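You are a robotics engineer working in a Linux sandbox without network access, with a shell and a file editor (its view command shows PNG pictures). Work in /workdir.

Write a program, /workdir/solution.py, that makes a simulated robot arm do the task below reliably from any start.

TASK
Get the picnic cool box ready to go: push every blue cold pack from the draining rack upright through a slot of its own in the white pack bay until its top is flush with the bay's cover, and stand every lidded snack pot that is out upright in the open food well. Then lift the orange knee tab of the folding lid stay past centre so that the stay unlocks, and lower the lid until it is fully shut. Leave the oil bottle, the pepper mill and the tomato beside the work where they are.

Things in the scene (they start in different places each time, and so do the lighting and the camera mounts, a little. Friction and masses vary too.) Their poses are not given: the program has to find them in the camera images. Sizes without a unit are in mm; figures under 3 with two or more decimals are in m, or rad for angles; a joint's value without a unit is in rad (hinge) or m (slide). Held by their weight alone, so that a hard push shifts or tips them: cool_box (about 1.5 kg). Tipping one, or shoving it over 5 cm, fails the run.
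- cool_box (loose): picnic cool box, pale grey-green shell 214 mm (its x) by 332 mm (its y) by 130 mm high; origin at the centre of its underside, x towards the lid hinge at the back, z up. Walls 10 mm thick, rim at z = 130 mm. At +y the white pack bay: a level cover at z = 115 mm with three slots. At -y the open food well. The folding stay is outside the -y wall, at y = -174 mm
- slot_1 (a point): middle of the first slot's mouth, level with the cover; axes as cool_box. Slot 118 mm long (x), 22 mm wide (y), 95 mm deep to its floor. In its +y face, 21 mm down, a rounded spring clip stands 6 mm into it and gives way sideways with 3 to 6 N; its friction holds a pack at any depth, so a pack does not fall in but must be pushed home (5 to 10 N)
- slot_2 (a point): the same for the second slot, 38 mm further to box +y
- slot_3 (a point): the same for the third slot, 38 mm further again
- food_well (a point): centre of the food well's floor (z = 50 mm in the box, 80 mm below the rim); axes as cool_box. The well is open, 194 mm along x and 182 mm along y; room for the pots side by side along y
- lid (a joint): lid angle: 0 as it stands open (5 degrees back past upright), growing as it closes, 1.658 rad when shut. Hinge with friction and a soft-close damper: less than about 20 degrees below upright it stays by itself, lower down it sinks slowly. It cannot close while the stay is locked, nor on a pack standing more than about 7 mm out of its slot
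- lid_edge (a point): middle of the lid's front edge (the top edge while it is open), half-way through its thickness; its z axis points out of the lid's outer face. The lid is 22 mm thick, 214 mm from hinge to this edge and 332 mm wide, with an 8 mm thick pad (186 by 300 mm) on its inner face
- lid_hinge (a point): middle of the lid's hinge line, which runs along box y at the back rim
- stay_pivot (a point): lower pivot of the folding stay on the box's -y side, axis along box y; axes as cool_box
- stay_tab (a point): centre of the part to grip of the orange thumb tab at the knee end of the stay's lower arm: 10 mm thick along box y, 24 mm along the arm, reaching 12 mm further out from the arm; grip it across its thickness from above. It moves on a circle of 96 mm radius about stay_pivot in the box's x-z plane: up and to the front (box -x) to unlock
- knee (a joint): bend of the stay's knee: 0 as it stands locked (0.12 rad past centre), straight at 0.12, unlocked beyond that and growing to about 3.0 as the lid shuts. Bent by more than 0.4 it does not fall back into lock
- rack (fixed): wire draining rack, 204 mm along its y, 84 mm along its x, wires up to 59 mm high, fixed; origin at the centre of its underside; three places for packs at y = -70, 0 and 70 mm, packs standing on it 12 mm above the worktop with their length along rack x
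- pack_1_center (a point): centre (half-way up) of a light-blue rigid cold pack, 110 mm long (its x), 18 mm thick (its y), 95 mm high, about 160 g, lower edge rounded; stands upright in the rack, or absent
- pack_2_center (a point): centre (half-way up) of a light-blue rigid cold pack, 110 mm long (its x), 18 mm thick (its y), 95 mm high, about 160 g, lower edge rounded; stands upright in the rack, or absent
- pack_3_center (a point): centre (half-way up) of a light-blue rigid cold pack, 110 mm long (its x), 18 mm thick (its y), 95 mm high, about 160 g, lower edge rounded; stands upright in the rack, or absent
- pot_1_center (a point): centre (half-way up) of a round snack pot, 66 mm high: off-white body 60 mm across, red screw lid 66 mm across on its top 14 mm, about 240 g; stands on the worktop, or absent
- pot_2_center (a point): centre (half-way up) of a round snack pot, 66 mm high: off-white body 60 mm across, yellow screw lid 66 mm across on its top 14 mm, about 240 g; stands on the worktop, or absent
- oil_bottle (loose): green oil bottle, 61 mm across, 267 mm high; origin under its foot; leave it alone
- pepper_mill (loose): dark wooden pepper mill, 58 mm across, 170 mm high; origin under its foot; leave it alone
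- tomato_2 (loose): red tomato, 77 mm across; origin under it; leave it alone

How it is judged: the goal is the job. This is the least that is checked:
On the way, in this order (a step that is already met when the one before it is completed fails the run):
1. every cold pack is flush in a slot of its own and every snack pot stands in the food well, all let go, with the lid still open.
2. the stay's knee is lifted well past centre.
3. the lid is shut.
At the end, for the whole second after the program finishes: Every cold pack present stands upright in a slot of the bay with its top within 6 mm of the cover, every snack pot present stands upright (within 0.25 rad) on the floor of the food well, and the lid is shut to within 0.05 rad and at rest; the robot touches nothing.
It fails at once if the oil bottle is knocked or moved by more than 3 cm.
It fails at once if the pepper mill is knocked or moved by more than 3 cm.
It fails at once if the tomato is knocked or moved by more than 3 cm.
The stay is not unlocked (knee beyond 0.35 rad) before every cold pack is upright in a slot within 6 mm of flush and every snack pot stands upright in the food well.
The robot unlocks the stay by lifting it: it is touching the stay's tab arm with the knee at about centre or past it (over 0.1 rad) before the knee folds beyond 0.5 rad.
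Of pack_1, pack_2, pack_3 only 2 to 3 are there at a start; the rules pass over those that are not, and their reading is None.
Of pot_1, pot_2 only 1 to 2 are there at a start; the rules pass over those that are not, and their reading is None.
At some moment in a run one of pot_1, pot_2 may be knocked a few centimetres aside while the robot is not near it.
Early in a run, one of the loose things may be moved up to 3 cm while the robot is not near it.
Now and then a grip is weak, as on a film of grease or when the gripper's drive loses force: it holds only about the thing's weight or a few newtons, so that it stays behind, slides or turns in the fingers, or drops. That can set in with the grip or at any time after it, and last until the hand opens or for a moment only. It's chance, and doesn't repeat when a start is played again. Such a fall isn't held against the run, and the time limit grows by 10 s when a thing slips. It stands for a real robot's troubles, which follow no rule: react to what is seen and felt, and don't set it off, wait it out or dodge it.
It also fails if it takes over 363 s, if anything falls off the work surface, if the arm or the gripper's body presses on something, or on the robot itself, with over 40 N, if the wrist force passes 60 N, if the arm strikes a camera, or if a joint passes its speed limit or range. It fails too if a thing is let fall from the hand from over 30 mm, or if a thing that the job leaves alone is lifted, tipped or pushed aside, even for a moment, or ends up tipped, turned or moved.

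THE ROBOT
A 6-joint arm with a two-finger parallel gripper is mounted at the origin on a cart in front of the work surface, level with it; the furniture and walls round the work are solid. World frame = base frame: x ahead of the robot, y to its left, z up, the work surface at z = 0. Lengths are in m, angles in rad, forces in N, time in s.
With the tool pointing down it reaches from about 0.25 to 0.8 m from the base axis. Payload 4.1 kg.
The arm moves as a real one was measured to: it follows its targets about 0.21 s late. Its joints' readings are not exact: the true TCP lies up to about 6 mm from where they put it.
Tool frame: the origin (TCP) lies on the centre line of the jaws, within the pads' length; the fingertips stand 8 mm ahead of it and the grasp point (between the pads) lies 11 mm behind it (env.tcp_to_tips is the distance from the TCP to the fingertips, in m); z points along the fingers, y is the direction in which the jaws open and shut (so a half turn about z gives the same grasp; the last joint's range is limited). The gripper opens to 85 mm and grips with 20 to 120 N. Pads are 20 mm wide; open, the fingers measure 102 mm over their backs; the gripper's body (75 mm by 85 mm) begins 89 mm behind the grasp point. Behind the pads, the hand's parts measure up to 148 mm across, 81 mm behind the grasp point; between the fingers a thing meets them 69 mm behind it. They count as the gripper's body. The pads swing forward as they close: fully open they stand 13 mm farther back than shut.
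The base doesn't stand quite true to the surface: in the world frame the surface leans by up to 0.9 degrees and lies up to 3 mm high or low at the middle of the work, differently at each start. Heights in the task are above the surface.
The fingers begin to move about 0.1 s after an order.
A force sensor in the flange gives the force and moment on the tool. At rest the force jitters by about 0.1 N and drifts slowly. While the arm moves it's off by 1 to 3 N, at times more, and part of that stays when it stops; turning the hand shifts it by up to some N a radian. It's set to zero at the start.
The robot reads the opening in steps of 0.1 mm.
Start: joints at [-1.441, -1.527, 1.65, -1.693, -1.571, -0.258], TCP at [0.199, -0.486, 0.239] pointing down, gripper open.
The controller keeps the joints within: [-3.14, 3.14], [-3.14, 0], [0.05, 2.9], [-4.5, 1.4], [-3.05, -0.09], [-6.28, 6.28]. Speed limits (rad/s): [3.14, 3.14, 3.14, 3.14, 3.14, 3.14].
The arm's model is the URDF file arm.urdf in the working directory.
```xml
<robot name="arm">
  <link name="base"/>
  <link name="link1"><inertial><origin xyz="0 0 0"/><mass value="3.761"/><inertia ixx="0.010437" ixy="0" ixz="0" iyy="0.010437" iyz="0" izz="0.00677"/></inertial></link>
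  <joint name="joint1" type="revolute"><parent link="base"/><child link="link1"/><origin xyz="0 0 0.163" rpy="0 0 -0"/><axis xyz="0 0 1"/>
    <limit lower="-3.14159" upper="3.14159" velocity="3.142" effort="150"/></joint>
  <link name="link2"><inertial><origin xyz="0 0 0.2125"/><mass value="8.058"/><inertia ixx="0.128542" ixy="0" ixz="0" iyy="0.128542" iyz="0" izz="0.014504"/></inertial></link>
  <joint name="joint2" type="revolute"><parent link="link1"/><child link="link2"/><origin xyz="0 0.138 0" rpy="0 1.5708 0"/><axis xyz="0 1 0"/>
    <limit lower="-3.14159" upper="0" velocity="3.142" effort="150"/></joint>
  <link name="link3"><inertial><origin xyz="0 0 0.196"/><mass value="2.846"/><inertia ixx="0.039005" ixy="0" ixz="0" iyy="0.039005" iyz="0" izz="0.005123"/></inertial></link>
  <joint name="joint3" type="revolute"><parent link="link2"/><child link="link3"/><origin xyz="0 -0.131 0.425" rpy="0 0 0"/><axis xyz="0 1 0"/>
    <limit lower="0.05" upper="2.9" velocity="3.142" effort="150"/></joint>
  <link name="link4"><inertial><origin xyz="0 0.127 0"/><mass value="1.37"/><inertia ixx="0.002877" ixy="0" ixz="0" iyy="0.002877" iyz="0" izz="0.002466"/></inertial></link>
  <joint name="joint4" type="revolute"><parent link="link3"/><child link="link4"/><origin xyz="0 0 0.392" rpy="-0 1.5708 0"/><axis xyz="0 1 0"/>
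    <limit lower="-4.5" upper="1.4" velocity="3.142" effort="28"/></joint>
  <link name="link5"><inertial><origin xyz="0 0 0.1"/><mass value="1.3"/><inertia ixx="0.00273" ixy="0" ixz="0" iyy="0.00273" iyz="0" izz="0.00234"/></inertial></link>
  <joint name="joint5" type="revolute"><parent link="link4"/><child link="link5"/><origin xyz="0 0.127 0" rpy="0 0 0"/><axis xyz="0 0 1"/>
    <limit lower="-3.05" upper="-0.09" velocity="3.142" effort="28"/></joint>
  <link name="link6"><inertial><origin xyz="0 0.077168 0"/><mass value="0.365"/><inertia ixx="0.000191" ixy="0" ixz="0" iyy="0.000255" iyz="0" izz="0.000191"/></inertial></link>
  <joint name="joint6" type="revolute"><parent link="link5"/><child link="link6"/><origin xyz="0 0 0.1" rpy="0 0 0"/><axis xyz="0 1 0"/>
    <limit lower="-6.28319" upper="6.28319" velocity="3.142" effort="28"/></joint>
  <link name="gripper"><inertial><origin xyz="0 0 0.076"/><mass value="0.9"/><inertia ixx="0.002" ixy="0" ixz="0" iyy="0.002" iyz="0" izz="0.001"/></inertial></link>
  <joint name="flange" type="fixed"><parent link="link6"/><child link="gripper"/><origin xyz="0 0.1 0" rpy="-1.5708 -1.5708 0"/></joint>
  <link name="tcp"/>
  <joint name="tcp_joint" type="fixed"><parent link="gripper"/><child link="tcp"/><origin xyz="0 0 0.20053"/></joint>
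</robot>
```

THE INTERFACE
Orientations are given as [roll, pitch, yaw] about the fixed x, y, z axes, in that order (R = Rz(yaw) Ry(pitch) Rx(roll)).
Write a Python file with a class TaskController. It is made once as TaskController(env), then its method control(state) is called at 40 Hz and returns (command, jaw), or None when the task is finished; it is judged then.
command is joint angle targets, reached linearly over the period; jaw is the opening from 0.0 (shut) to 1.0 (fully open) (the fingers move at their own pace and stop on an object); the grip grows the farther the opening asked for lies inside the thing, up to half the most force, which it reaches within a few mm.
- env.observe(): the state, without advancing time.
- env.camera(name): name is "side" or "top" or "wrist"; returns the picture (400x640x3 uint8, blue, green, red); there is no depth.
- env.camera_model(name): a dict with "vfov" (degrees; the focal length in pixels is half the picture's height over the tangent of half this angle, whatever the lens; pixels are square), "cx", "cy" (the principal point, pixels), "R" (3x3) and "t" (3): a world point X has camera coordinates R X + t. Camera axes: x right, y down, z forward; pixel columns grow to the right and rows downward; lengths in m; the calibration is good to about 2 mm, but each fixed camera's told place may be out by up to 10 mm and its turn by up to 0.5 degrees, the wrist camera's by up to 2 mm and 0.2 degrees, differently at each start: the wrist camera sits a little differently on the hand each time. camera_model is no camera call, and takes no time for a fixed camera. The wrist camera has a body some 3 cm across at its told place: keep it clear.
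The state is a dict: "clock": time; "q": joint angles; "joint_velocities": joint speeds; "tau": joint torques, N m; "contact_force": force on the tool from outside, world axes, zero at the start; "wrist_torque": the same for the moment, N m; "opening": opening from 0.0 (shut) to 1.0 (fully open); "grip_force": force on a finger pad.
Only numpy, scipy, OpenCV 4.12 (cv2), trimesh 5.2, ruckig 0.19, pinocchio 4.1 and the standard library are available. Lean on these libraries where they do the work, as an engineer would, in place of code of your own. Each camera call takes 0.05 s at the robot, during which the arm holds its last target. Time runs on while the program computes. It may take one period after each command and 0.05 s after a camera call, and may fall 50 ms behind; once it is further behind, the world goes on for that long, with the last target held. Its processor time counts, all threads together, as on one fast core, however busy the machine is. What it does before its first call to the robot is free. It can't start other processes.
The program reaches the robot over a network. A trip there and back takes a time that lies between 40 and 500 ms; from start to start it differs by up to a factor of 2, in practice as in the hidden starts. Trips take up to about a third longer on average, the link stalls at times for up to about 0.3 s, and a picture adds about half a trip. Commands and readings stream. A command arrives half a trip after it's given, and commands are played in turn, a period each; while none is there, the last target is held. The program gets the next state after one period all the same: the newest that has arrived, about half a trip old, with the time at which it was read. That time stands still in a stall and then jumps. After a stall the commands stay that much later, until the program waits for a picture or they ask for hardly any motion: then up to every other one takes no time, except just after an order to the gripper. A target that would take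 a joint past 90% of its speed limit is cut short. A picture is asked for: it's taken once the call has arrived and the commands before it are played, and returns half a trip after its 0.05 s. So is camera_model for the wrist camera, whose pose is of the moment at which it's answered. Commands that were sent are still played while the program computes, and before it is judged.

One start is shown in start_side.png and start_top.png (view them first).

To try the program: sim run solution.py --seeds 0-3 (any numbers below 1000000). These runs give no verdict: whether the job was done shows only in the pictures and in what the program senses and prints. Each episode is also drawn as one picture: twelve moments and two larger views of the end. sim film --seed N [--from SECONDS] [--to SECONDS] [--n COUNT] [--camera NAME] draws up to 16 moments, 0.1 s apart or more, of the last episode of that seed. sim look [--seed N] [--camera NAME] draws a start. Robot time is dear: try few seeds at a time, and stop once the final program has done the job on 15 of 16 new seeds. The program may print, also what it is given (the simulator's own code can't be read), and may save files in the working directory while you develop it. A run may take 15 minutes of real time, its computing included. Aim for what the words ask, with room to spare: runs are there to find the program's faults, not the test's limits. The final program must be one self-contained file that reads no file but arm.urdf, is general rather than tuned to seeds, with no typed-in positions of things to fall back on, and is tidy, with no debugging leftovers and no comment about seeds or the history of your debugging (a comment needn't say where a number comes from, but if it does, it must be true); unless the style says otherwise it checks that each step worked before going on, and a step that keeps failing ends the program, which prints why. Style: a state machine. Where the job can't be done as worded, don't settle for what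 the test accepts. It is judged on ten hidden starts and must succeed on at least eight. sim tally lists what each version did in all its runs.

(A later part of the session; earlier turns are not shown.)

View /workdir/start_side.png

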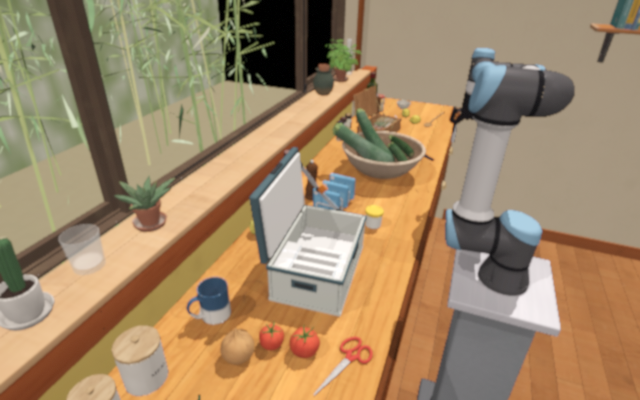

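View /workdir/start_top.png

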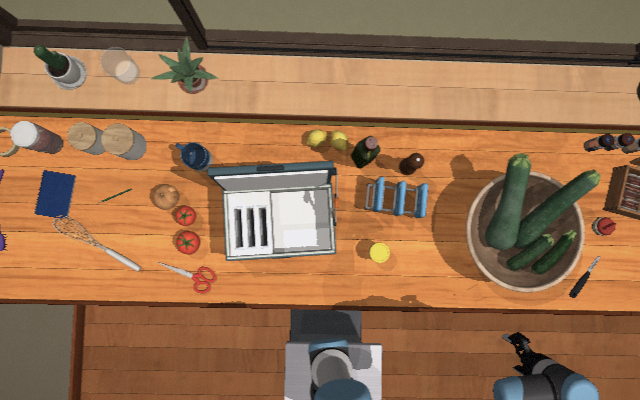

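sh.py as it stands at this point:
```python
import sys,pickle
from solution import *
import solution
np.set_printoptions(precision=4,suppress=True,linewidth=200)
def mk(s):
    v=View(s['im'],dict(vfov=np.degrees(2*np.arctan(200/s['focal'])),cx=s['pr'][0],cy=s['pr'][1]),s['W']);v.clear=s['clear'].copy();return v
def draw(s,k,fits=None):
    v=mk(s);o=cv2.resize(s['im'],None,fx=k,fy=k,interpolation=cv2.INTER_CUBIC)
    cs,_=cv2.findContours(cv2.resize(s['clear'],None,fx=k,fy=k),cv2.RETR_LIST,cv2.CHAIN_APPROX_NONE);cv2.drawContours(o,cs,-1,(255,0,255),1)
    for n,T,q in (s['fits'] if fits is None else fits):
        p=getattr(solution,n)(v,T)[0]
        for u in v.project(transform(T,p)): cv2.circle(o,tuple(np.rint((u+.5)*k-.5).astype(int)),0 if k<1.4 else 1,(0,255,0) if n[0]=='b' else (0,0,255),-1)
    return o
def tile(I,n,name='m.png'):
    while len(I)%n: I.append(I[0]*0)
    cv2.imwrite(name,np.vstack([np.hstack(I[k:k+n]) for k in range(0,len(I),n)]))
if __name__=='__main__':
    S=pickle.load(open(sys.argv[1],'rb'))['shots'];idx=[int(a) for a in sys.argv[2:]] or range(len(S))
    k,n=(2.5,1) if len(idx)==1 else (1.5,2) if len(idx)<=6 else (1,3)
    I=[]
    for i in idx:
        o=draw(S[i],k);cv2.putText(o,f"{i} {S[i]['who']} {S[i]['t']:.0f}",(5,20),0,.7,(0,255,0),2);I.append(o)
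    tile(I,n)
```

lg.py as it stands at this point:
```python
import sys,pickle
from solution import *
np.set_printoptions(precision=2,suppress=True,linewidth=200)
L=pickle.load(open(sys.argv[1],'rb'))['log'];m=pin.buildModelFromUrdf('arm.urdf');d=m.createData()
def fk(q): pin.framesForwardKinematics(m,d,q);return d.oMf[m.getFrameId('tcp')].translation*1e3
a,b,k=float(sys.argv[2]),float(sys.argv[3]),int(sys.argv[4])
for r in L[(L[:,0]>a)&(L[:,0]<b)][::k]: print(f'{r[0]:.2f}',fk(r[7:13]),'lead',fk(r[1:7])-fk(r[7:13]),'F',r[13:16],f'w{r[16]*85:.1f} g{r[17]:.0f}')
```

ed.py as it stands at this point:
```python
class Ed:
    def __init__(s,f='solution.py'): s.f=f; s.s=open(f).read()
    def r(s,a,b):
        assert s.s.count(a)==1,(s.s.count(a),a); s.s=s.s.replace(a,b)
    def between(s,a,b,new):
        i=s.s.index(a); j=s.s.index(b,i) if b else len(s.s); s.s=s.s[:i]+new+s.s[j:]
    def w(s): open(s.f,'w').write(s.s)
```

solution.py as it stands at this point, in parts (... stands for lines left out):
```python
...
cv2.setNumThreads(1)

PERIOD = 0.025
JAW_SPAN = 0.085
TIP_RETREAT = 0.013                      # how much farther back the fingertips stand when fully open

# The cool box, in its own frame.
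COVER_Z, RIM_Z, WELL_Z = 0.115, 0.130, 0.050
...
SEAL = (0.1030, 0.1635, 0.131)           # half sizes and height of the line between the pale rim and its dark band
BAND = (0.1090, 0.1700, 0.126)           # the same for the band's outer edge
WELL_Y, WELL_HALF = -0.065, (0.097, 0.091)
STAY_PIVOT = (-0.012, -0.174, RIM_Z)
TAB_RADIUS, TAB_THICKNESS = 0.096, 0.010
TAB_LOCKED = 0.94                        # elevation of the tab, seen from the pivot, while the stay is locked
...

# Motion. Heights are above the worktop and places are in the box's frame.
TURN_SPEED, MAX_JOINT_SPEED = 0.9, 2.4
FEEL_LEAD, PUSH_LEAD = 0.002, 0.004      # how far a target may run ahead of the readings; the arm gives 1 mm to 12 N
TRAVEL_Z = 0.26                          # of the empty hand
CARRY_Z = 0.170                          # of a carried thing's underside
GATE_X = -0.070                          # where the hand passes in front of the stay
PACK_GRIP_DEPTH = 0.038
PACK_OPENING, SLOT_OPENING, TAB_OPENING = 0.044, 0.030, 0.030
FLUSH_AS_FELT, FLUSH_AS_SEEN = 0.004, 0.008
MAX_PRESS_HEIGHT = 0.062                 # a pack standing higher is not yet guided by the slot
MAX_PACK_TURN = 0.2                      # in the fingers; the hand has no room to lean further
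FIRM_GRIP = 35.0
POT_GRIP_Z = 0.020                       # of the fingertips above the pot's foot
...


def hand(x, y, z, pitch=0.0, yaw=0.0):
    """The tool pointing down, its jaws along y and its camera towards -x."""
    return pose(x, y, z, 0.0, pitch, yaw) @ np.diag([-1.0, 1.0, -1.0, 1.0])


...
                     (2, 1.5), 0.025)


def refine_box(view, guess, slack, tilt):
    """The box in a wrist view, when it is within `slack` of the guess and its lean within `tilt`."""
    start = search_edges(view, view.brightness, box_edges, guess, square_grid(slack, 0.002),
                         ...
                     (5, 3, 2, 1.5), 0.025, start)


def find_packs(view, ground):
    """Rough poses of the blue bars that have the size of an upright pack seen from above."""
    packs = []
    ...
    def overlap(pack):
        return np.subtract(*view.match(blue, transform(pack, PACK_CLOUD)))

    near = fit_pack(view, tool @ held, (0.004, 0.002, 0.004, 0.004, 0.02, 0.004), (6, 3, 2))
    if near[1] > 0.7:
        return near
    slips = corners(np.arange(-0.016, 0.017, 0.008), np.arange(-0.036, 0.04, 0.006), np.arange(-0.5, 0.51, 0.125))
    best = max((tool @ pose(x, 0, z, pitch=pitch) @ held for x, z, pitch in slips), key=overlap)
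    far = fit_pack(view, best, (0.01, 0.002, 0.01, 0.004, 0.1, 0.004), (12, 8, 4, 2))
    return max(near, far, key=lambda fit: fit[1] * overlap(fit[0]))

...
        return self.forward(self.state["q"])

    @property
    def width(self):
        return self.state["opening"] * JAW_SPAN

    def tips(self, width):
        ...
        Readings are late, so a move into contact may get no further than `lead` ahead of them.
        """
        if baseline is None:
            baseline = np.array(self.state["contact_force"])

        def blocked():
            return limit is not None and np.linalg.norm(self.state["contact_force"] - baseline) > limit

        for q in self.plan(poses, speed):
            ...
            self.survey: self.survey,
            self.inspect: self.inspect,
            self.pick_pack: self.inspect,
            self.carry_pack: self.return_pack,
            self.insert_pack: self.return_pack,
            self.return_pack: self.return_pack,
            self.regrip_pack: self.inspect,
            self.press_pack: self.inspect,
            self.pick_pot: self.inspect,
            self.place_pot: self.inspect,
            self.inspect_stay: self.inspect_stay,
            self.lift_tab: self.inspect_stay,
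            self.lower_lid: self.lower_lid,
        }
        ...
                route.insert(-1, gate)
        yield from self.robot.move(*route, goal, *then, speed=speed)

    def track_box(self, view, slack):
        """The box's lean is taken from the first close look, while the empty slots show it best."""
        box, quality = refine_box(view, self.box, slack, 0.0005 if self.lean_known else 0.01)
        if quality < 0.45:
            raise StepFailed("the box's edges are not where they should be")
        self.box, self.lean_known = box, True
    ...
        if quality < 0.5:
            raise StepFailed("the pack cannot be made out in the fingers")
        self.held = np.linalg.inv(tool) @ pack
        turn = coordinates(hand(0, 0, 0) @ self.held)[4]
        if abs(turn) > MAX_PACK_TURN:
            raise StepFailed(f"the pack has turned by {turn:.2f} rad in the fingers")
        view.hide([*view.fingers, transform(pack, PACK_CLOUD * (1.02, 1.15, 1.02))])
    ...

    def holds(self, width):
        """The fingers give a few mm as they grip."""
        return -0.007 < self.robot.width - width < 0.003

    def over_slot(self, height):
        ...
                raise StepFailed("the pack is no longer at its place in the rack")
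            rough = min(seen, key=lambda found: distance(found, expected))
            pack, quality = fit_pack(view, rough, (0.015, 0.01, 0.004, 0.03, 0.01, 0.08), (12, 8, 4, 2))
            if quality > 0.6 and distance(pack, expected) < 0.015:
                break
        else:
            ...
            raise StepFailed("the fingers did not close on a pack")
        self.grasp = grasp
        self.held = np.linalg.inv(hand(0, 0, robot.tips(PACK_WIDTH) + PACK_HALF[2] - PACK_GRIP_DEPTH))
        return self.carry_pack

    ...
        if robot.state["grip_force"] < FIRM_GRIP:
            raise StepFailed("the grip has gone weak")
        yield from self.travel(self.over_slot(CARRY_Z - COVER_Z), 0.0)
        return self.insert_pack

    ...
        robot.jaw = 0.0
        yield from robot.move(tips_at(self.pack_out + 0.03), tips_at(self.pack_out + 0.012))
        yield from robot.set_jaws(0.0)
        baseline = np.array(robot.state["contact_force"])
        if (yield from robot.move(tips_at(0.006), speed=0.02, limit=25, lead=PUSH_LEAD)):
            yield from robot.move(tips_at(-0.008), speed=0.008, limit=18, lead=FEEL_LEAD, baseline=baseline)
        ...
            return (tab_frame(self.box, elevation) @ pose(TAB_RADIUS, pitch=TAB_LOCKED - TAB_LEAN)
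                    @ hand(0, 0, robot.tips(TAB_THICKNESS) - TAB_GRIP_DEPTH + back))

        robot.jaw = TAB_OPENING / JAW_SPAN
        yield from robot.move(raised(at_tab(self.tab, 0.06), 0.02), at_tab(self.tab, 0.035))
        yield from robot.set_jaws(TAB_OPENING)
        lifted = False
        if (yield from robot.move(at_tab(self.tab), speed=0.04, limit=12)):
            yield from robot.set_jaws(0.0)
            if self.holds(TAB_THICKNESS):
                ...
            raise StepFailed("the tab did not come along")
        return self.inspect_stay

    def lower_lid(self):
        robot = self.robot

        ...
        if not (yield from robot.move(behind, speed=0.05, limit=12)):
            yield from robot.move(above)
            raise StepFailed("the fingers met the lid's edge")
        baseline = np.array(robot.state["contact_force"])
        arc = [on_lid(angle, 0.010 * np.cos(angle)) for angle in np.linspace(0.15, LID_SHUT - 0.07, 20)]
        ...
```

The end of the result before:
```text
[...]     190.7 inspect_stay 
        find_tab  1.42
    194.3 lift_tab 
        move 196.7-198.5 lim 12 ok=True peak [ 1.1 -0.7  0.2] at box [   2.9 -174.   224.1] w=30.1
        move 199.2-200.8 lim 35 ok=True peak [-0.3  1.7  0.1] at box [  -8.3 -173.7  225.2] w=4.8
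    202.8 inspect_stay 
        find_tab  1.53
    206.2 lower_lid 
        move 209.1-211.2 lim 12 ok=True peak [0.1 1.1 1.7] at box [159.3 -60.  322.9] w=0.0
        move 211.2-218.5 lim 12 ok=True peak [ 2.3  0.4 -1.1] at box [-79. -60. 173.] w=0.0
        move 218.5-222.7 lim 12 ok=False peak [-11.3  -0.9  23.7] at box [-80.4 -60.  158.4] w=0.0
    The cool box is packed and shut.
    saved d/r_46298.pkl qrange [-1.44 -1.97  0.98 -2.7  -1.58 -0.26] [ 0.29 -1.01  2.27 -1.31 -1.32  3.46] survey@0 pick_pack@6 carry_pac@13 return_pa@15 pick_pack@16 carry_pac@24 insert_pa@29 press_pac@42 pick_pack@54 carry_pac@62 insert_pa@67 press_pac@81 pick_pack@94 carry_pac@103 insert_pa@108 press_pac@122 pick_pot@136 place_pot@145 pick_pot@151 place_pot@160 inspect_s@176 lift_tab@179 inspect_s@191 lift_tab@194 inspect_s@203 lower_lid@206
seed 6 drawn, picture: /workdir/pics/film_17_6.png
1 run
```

```bash
cd /workdir; cp d/r_91645.pkl d/injA.pkl; cp d/r_46298.pkl d/injB.pkl; python sh.py d/injA.pkl 8 13 14 17 20 24; cp m.png m1.png; python sh.py d/injB.pkl 4 5 8 9 25 28; python lg.py d/injA.pkl 219 224 12
```

View /workdir/m1.png

View /workdir/m.png

```text
219.07 [608.95  -7.96 212.76] lead [-0.05 -0.22 -0.28] F [ 1.69 -0.37  4.32] w4.7 g62
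219.37 [608.95  -7.96 212.76] lead [-0.39 -0.21 -0.06] F [ 1.6  -0.17  4.47] w4.7 g62
219.67 [608.23  -8.   213.09] lead [-4.37 -0.09  2.65] F [ 3.6  -0.47  1.97] w4.7 g61
219.96 [603.95  -7.88 215.56] lead [-5.31 -0.11  3.13] F [ 3.32 -0.75  0.77] w4.7 g61
220.27 [598.49  -7.74 218.33] lead [-5.24 -0.14  2.99] F [ 1.89 -0.24 -1.14] w4.7 g61
220.57 [593.02  -7.64 220.76] lead [-5.32 -0.12  2.83] F [ 2.22 -0.94 -0.97] w4.7 g61
220.85 [587.73  -7.58 222.78] lead [-5.71 -0.06  2.74] F [ 2.02 -0.54 -2.24] w4.7 g61
221.17 [581.68  -7.5  224.64] lead [-5.45 -0.02  2.45] F [ 2.15 -1.59 -2.88] w4.7 g61
221.47 [575.84  -7.39 226.  ] lead [-5.49  0.02  2.27] F [ 2.23 -1.74 -4.7 ] w4.7 g61
221.76 [570.08  -7.29 226.96] lead [-5.66  0.06  2.13] F [ 2.82 -0.95 -5.74] w4.7 g61
222.07 [563.91  -7.15 227.54] lead [-5.18  0.07  2.  ] F [ 3.12 -1.64 -7.4 ] w4.7 g61
222.37 [558.63  -7.   227.72] lead [-0.45 -0.07  1.86] F [ 2.41 -2.5  -8.02] w4.7 g61
222.65 [557.56  -6.97 227.84] lead [ 0.61 -0.1   1.74] F [ 3.08 -2.63 -8.26] w4.7 g61
222.97 [557.48  -6.96 227.85] lead [ 0.69 -0.12  1.73] F [ 2.9  -2.69 -8.14] w4.7 g61
223.27 [557.48  -6.96 227.86] lead [ 0.69 -0.12  1.72] F [ 3.04 -2.61 -8.27] w4.7 g61
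223.57 [557.48  -6.96 227.85] lead [ 0.69 -0.11  1.73] F [ 3.32 -2.44 -8.29] w4.7 g61
223.87 [557.48  -6.96 227.85] lead [ 0.69 -0.12  1.73] F [ 3.31 -2.39 -8.59] w4.7 g61
```

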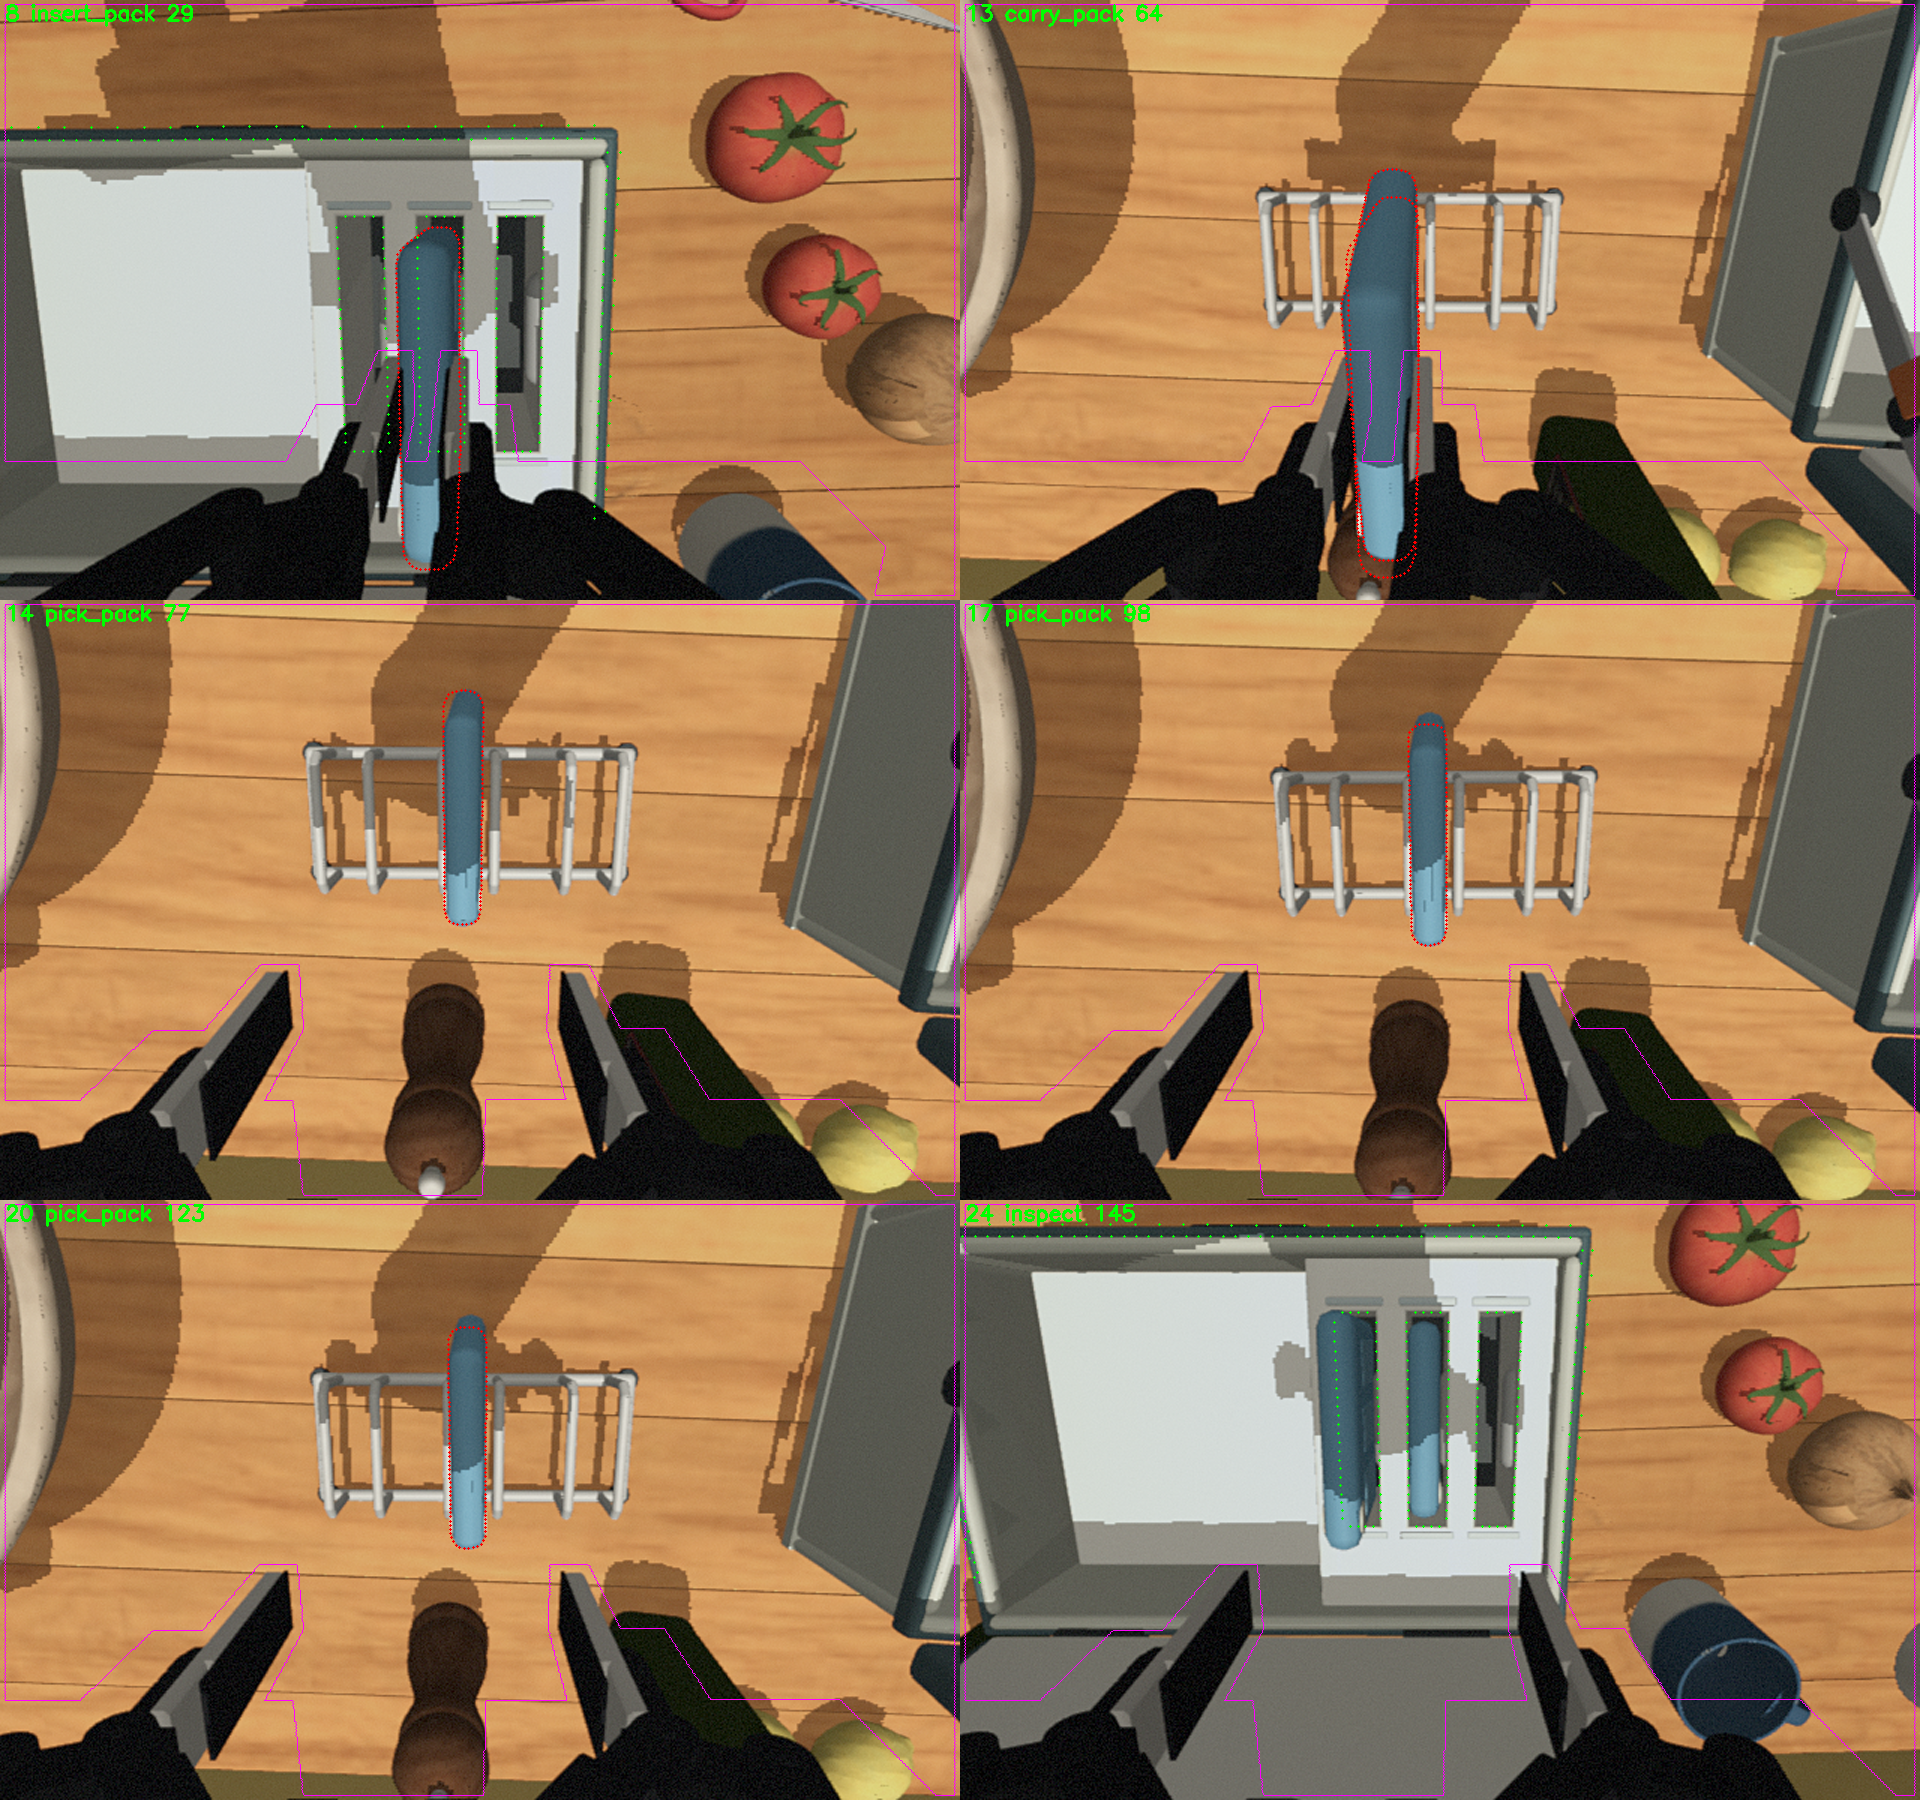

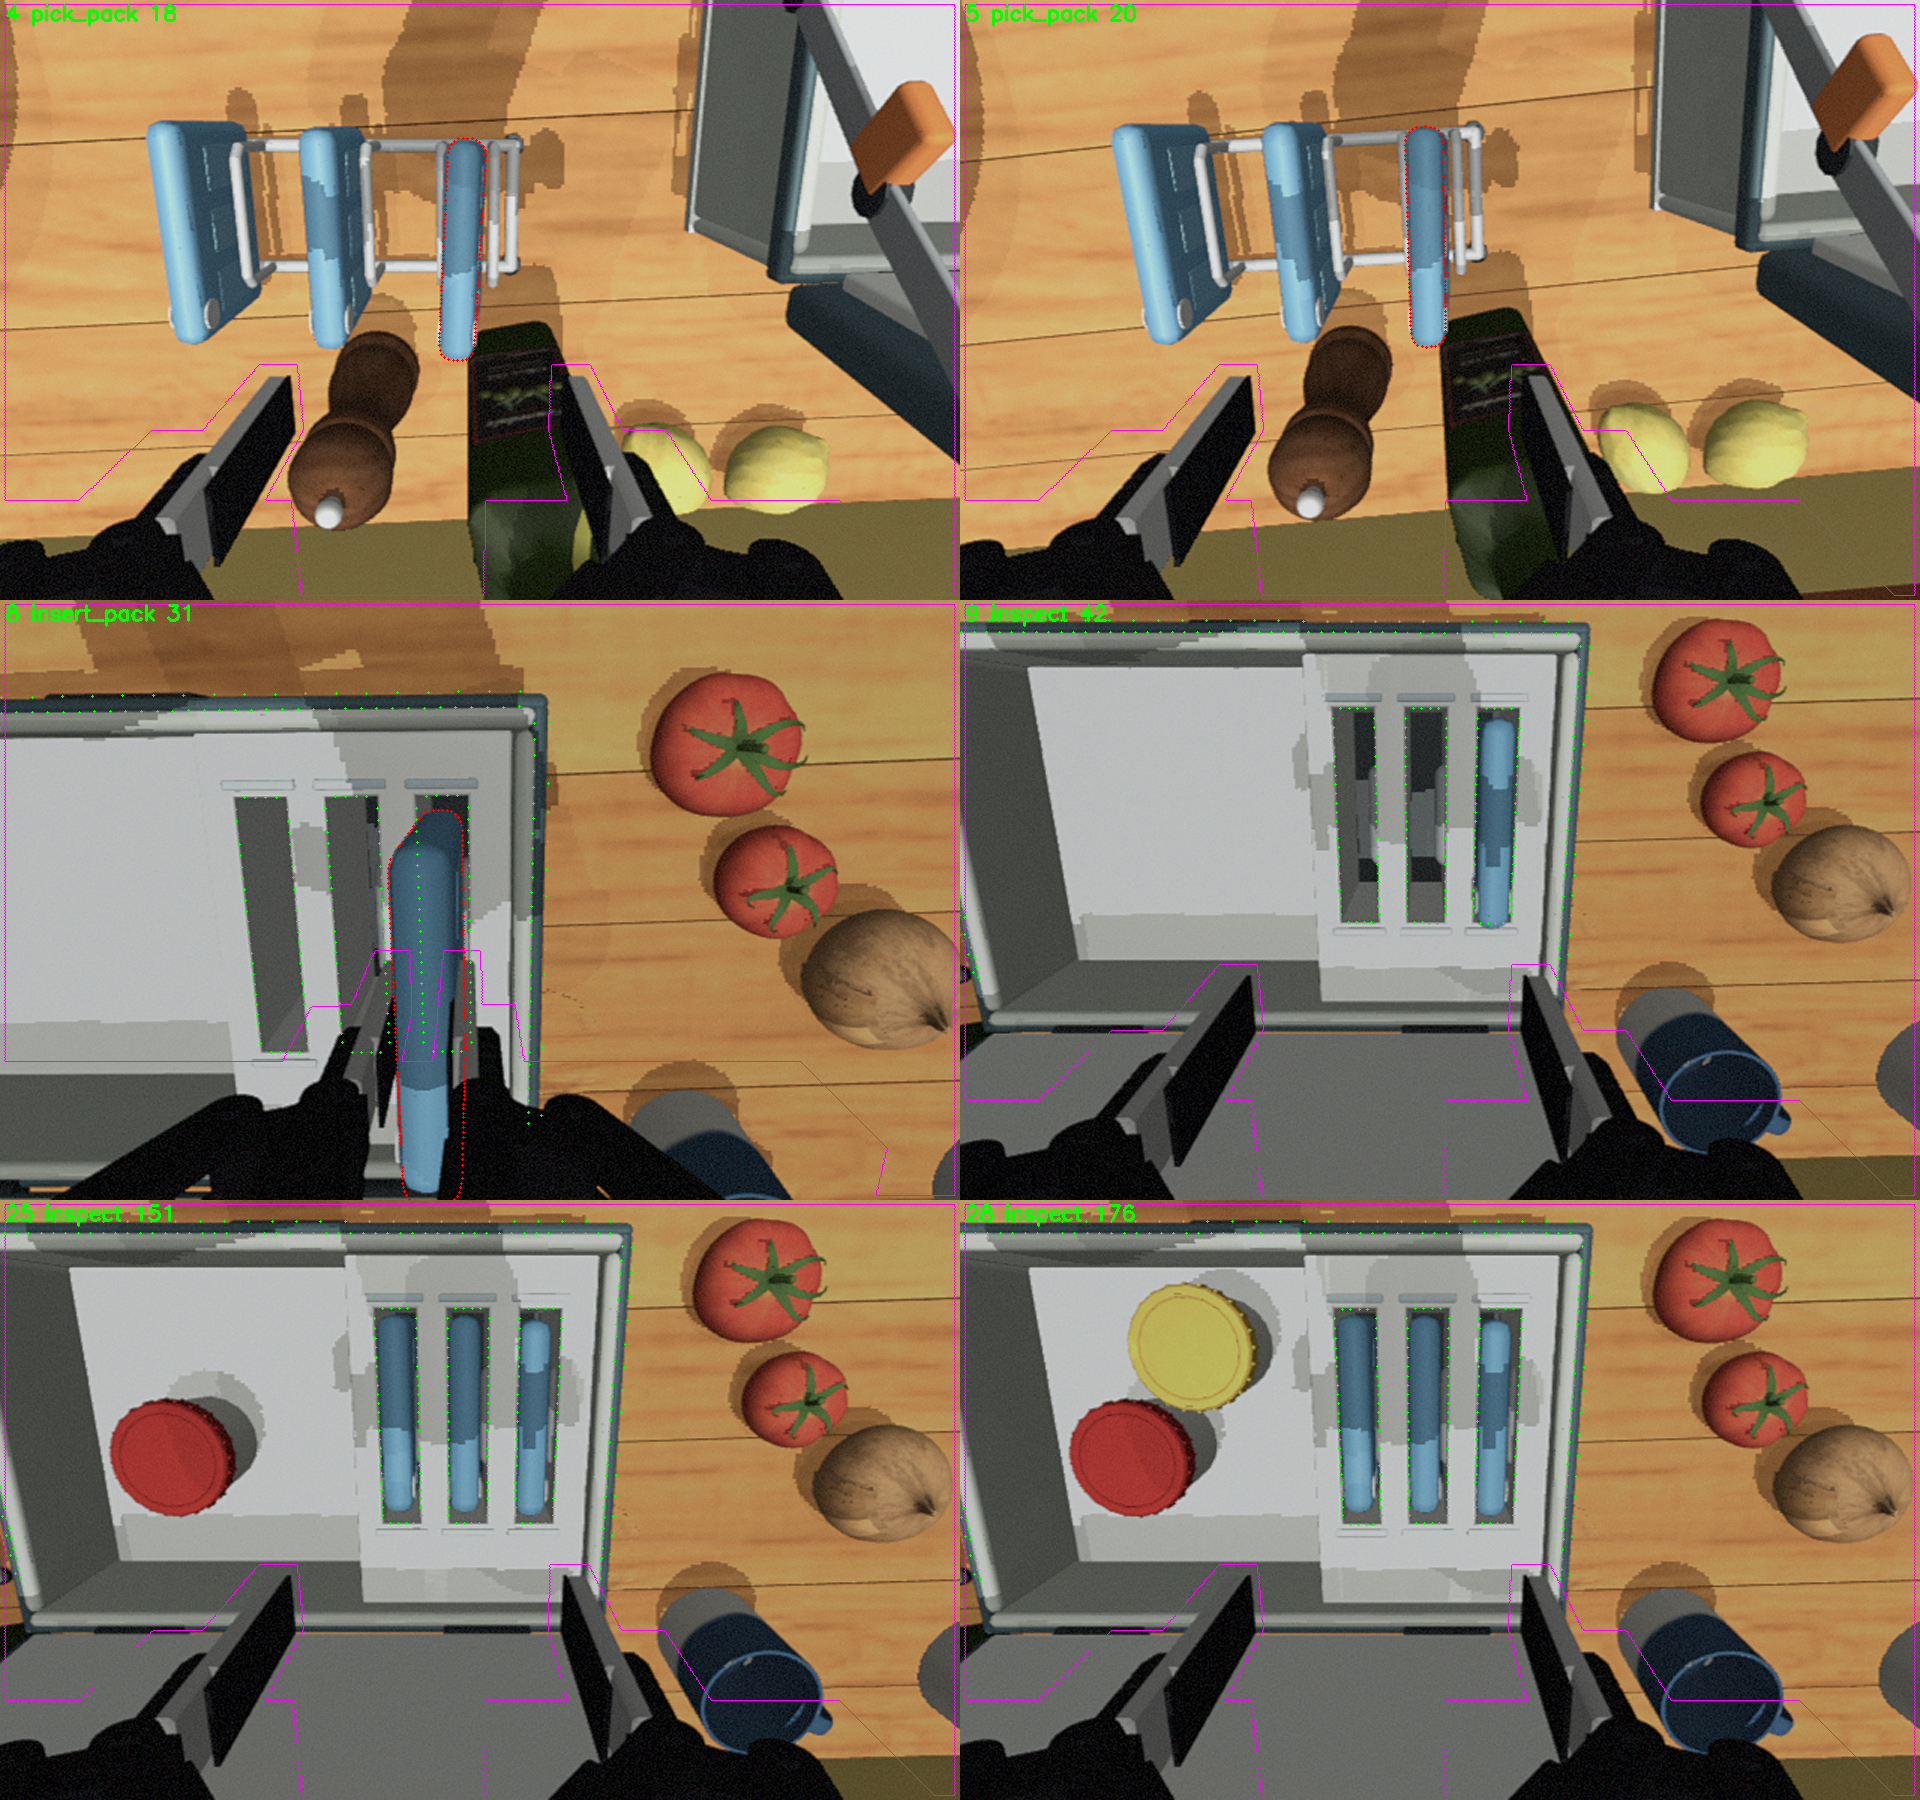

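```bash
cd /workdir; python - <<'E'
from ed import Ed
e=Ed()
e.between("def refine_box(","def find_packs",'''def refine_box(view, guess, tilt):
    """The box in a wrist view, its lean known to within `tilt`. If it is not at the guess, look further round."""
    fits = []
    for slack, yaws in ((0.004, [0.0]), (0.054, np.arange(-0.09, 0.1, 0.03))):
        start = search_edges(view, view.brightness, box_edges, guess, square_grid(slack, 0.002), yaws, 2.5)
        spread = np.array([slack, slack, 0.005, tilt, tilt, 0.05])
        fits.append(fit_edges(view, view.brightness, box_edges, guess, spread, (5, 3, 2, 1.5), 0.025, start))
        if fits[-1][1] > 0.8:
            break
    return max(fits, key=lambda fit: fit[1])


''')
e.r("def track_box(self, view, slack):","def track_box(self, view):")
e.r("self.box, slack, 0.0005","self.box, 0.0005")
for a in ("0.036","0.004","0.008"): e.r(f"self.track_box(view, {a})","self.track_box(view)")
e.r("quality < 0.45","quality < 0.55")
e.r("quality > 0.6 and","quality > 0.4 and")
e.r('''    near = fit_pack(view, tool @ held, (0.004, 0.002, 0.004, 0.004, 0.02, 0.004), (6, 3, 2))
''','''    # The pads keep it centred and square, up to the error of the camera's mount.
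    x, _, z, _, pitch, _ = coordinates(DOWN @ held)
    held = DOWN @ pose(x, 0, z, pitch=pitch)
    near = fit_pack(view, tool @ held, (0.004, 0.0015, 0.003, 0.002, 0.02, 0.002), (7, 3, 2))
''')
e.r("(0.01, 0.002, 0.01, 0.004, 0.1, 0.004)","(0.01, 0.0015, 0.01, 0.002, 0.1, 0.002)")
e.r("@ np.diag([-1.0, 1.0, -1.0, 1.0])","@ DOWN")
e.r("JAW_SPAN = 0.085\n","JAW_SPAN = 0.085\nDOWN = np.diag([-1.0, 1.0, -1.0, 1.0])   # the tool pointing down, its jaws along y and its camera towards -x\n")
e.r('"""The tool pointing down, its jaws along y and its camera towards -x."""','"""A pose of the tool, turned from pointing down."""')
e.r("coordinates(hand(0, 0, 0) @ self.held)[4]","coordinates(DOWN @ self.held)[4]")
e.r("if abs(turn) > MAX_PACK_TURN:","if not PACK_TURNS[0] < turn < PACK_TURNS[1]:")
e.r("MAX_PACK_TURN = 0.2                      # in the fingers; the hand has no room to lean further","PACK_TURNS = (-0.3, 0.55)                # turns in the fingers that the hand has room to make up for by leaning")
e.r("(-0.012, -0.174, RIM_Z)","(-0.0105, -0.174, RIM_Z)")
e.r("GATE_X = -0.070","GATE_X = -0.075")
e.r("FEEL_LEAD, PUSH_LEAD = 0.002, 0.004      # how far a target may run ahead of the readings; the arm gives 1 mm to 12 N\n",
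"ARM_STIFFNESS = 12000.0                  # N/m\nFEEL_LEAD, PUSH_LEAD = 0.002, 0.004      # how far a target may run ahead of the readings, which bounds the force\n")
e.between("        lifted = False\n","    def lower_lid",'''        try:
            if not (yield from robot.move(at_tab(self.tab), speed=0.04, limit=12)):
                raise StepFailed("the fingers met the stay on the way down")
            baseline, give = robot.force, np.zeros(3)
            yield from robot.set_jaws(0.0)
            for stretch in np.split(np.linspace(self.tab, TAB_LOCKED + TAB_LIFT, 13)[1:], 4):
                if not self.holds(TAB_THICKNESS):
                    raise StepFailed("the tab is not between the fingers")
                # Go with the force, so that an error in the pivot's place does not drag the box about.
                give += (robot.force - baseline) / ARM_STIFFNESS
                arc = [pose(*give) @ at_tab(elevation) for elevation in stretch]
                if not (yield from robot.move(*arc, speed=0.02, limit=30, lead=0.008, baseline=baseline)):
                    raise StepFailed("the stay does not give")
        except StepFailed:
            yield from let_go()
            raise
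        yield from let_go()
        return self.inspect_stay

''')
e.r('''        robot.jaw = TAB_OPENING / JAW_SPAN
''','''        def let_go():
            yield from robot.set_jaws(TAB_OPENING)
            yield from robot.move(robot.target @ pose(z=-0.05), speed=0.1)

        robot.jaw = TAB_OPENING / JAW_SPAN
''')
e.r('''    @property
    def width(self):''','''    @property
    def force(self):
        return np.array(self.state["contact_force"])

    @property
    def width(self):''')
e.s=e.s.replace('np.array(robot.state["contact_force"])','robot.force').replace('baseline = np.array(self.state["contact_force"])','baseline = self.force').replace('self.state["contact_force"] - baseline','self.force - baseline')
e.r("return -0.007 < self.robot.width - width < 0.003","return -0.008 < self.robot.width - width < 0.003")
e.w()
E
cat > t8.py <<'E'
import glob,time
from sh import *
rng=np.random.default_rng(0);bad=0;n=0;T=[]
files=sorted(glob.glob('d/r_*.pkl'))
for f in files:
    S=pickle.load(open(f,'rb'))['shots']
    for i,s in enumerate(S):
        if s['who'] in('inspect','insert_pack','inspect_stay') and s['fits'] and s['fits'][-1][0]=='box_edges' and rng.random()<.6:
            v=mk(s);B=s['fits'][-1][1]
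            if s['who']=='insert_pack':
                v.clear[v.silhouette(transform(s['fits'][-2][1],PACK_CLOUD*(1.02,1.15,1.02)))]=0
            a=rng.uniform(0,6.28);r=rng.uniform(.005,.04);t=time.time()
            B2,q=refine_box(v,B@pose(r*np.cos(a),r*np.sin(a),yaw=rng.normal()*.02),.0005);T.append(time.time()-t);n+=1
            p=[0,.089,.115] if s['who']!='inspect_stay' else [.045,-.174,.2]
            d=np.linalg.norm(transform(B,p)-transform(B2,p))
            if d>.0015: print(f,i,s['who'],round(r,3),round(d,4),round(q,2),round(s['fits'][-1][2],2))
print(n,np.mean(T))
held=np.linalg.inv(hand(0,0,.0077+.0475-.038))
for h in (.009,.0085):
  solution.PACK_CLOUD=pack_cloud()*(1,h/.009,1);Q=[]
  for f in files:
    S=pickle.load(open(f,'rb'))['shots'];R=[]
    for i,s in enumerate(S):
        if s['who'] in('carry_pack','insert_pack') and s['fits'] and '91645' not in f:
            v=mk(s);inner=s['width']/2;tip=.0078
            v.hide([transform(s['tool'],p) for p in [corners((-0.0115, 0.0115), (inner - 0.0015, inner + 0.010), (tip + 0.001, tip - 0.070)),corners((-0.016, 0.016), (inner + 0.004, inner + 0.018), (tip - 0.050, tip - 0.080)),corners((-0.021, 0.021), (0, 0.080), (tip - 0.085, tip - 0.110))]])
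            P,q=find_held_pack(v,s['tool'],held);R.append([*coordinates(np.linalg.inv(s['tool']@DOWN)@P)*1e3,q])
        if s['who']=='pick_pack' and s['fits']: Q.append(fit_pack(mk(s),s['fits'][0][1],(0.015, 0.01, 0.004, 0.03, 0.01, 0.08),(4,2))[1])
    if R: print(h,f,np.mean(R,0).round(2),np.std(R,0).round(2))
  print(np.mean(Q),np.min(Q))
E
python t8.py
```

```text
d/r_28467.pkl 17 inspect_stay 0.039 0.015 0.76 0.92
d/r_37772.pkl 1 inspect 0.018 0.0127 0.82 0.98
d/r_46298.pkl 30 inspect_stay 0.023 0.0133 0.92 0.93
d/r_46298.pkl 31 inspect_stay 0.025 0.0133 0.93 0.94
72 0.5985617207156287
0.009 d/r_28467.pkl [  0.65   0.26 -17.42  -0.2   11.95   0.81   0.89] [0.23 0.07 0.61 0.11 2.31 0.2  0.08]
0.009 d/r_32303.pkl [  0.49   0.38 -17.33  -0.07   0.     0.97   0.94] [0.11 0.02 0.4  0.21 1.   0.23 0.04]
0.009 d/r_37772.pkl [ -0.44  -0.3  -14.17   0.85   4.68   1.1    0.9 ] [0.13 0.11 0.22 0.14 1.04 0.36 0.07]
0.009 d/r_43590.pkl [  0.62   0.39 -17.44  -0.13  -7.84   2.01   0.97] [0.34 0.15 0.71 0.24 2.14 0.21 0.01]
0.009 d/r_46298.pkl [  0.24   1.57 -13.95   1.03   0.78   1.19   0.89] [ 0.27  0.8   3.42  1.38 17.18  0.32  0.05]
0.009 d/r_53275.pkl [  1.01   0.19 -18.52  -0.48  -5.88   1.2    0.88] [0.3  0.44 1.36 0.49 6.19 0.17 0.06]
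0.009 d/r_71809.pkl [  0.79   0.88 -16.17   0.36  -0.7    0.93   0.89] [0.13 0.04 0.45 0.23 1.75 0.12 0.03]
0.009 d/r_83281.pkl [ -0.77  -0.39 -11.71   1.51   5.62   0.91   0.93] [0.14 0.05 0.47 0.15 2.01 0.24 0.03]
0.8864678469735244 0.5818181818181818
0.0085 d/r_28467.pkl [ -0.37   0.57 -12.66   1.15   8.9    1.24   0.88] [0.32 0.14 0.65 0.14 2.2  0.27 0.06]
0.0085 d/r_32303.pkl [ -0.6    0.78 -11.83   1.53  -5.     1.5    0.96] [0.12 0.03 0.28 0.11 2.37 0.15 0.03]
0.0085 d/r_37772.pkl [-1.52  0.1  -8.87  2.29 -1.43  1.07  0.87] [0.15 0.11 0.3  0.07 1.11 0.24 0.06]
0.0085 d/r_43590.pkl [ -0.34   0.75 -12.47   1.44 -13.91   2.05   0.95] [0.36 0.11 0.64 0.19 0.74 0.17 0.02]
0.0085 d/r_46298.pkl [-1.08  2.03 -6.82  1.44 -7.58  1.41  0.87] [ 0.68  1.07  6.9   0.25 23.06  0.25  0.07]
0.0085 d/r_53275.pkl [ -0.03   0.56 -13.22   1.13  -9.52   1.48   0.88] [0.24 0.39 1.11 0.4  5.49 0.22 0.06]
0.0085 d/r_71809.pkl [ -0.34   1.26 -10.71   1.91  -4.95   1.35   0.93] [0.14 0.05 0.58 0.26 1.55 0.14 0.04]
0.0085 d/r_83281.pkl [-1.75 -0.02 -6.8   2.88  3.1   1.31  0.93] [0.11 0.05 0.55 0.16 3.19 0.26 0.05]
0.885502417900638 0.47706422018348627
```

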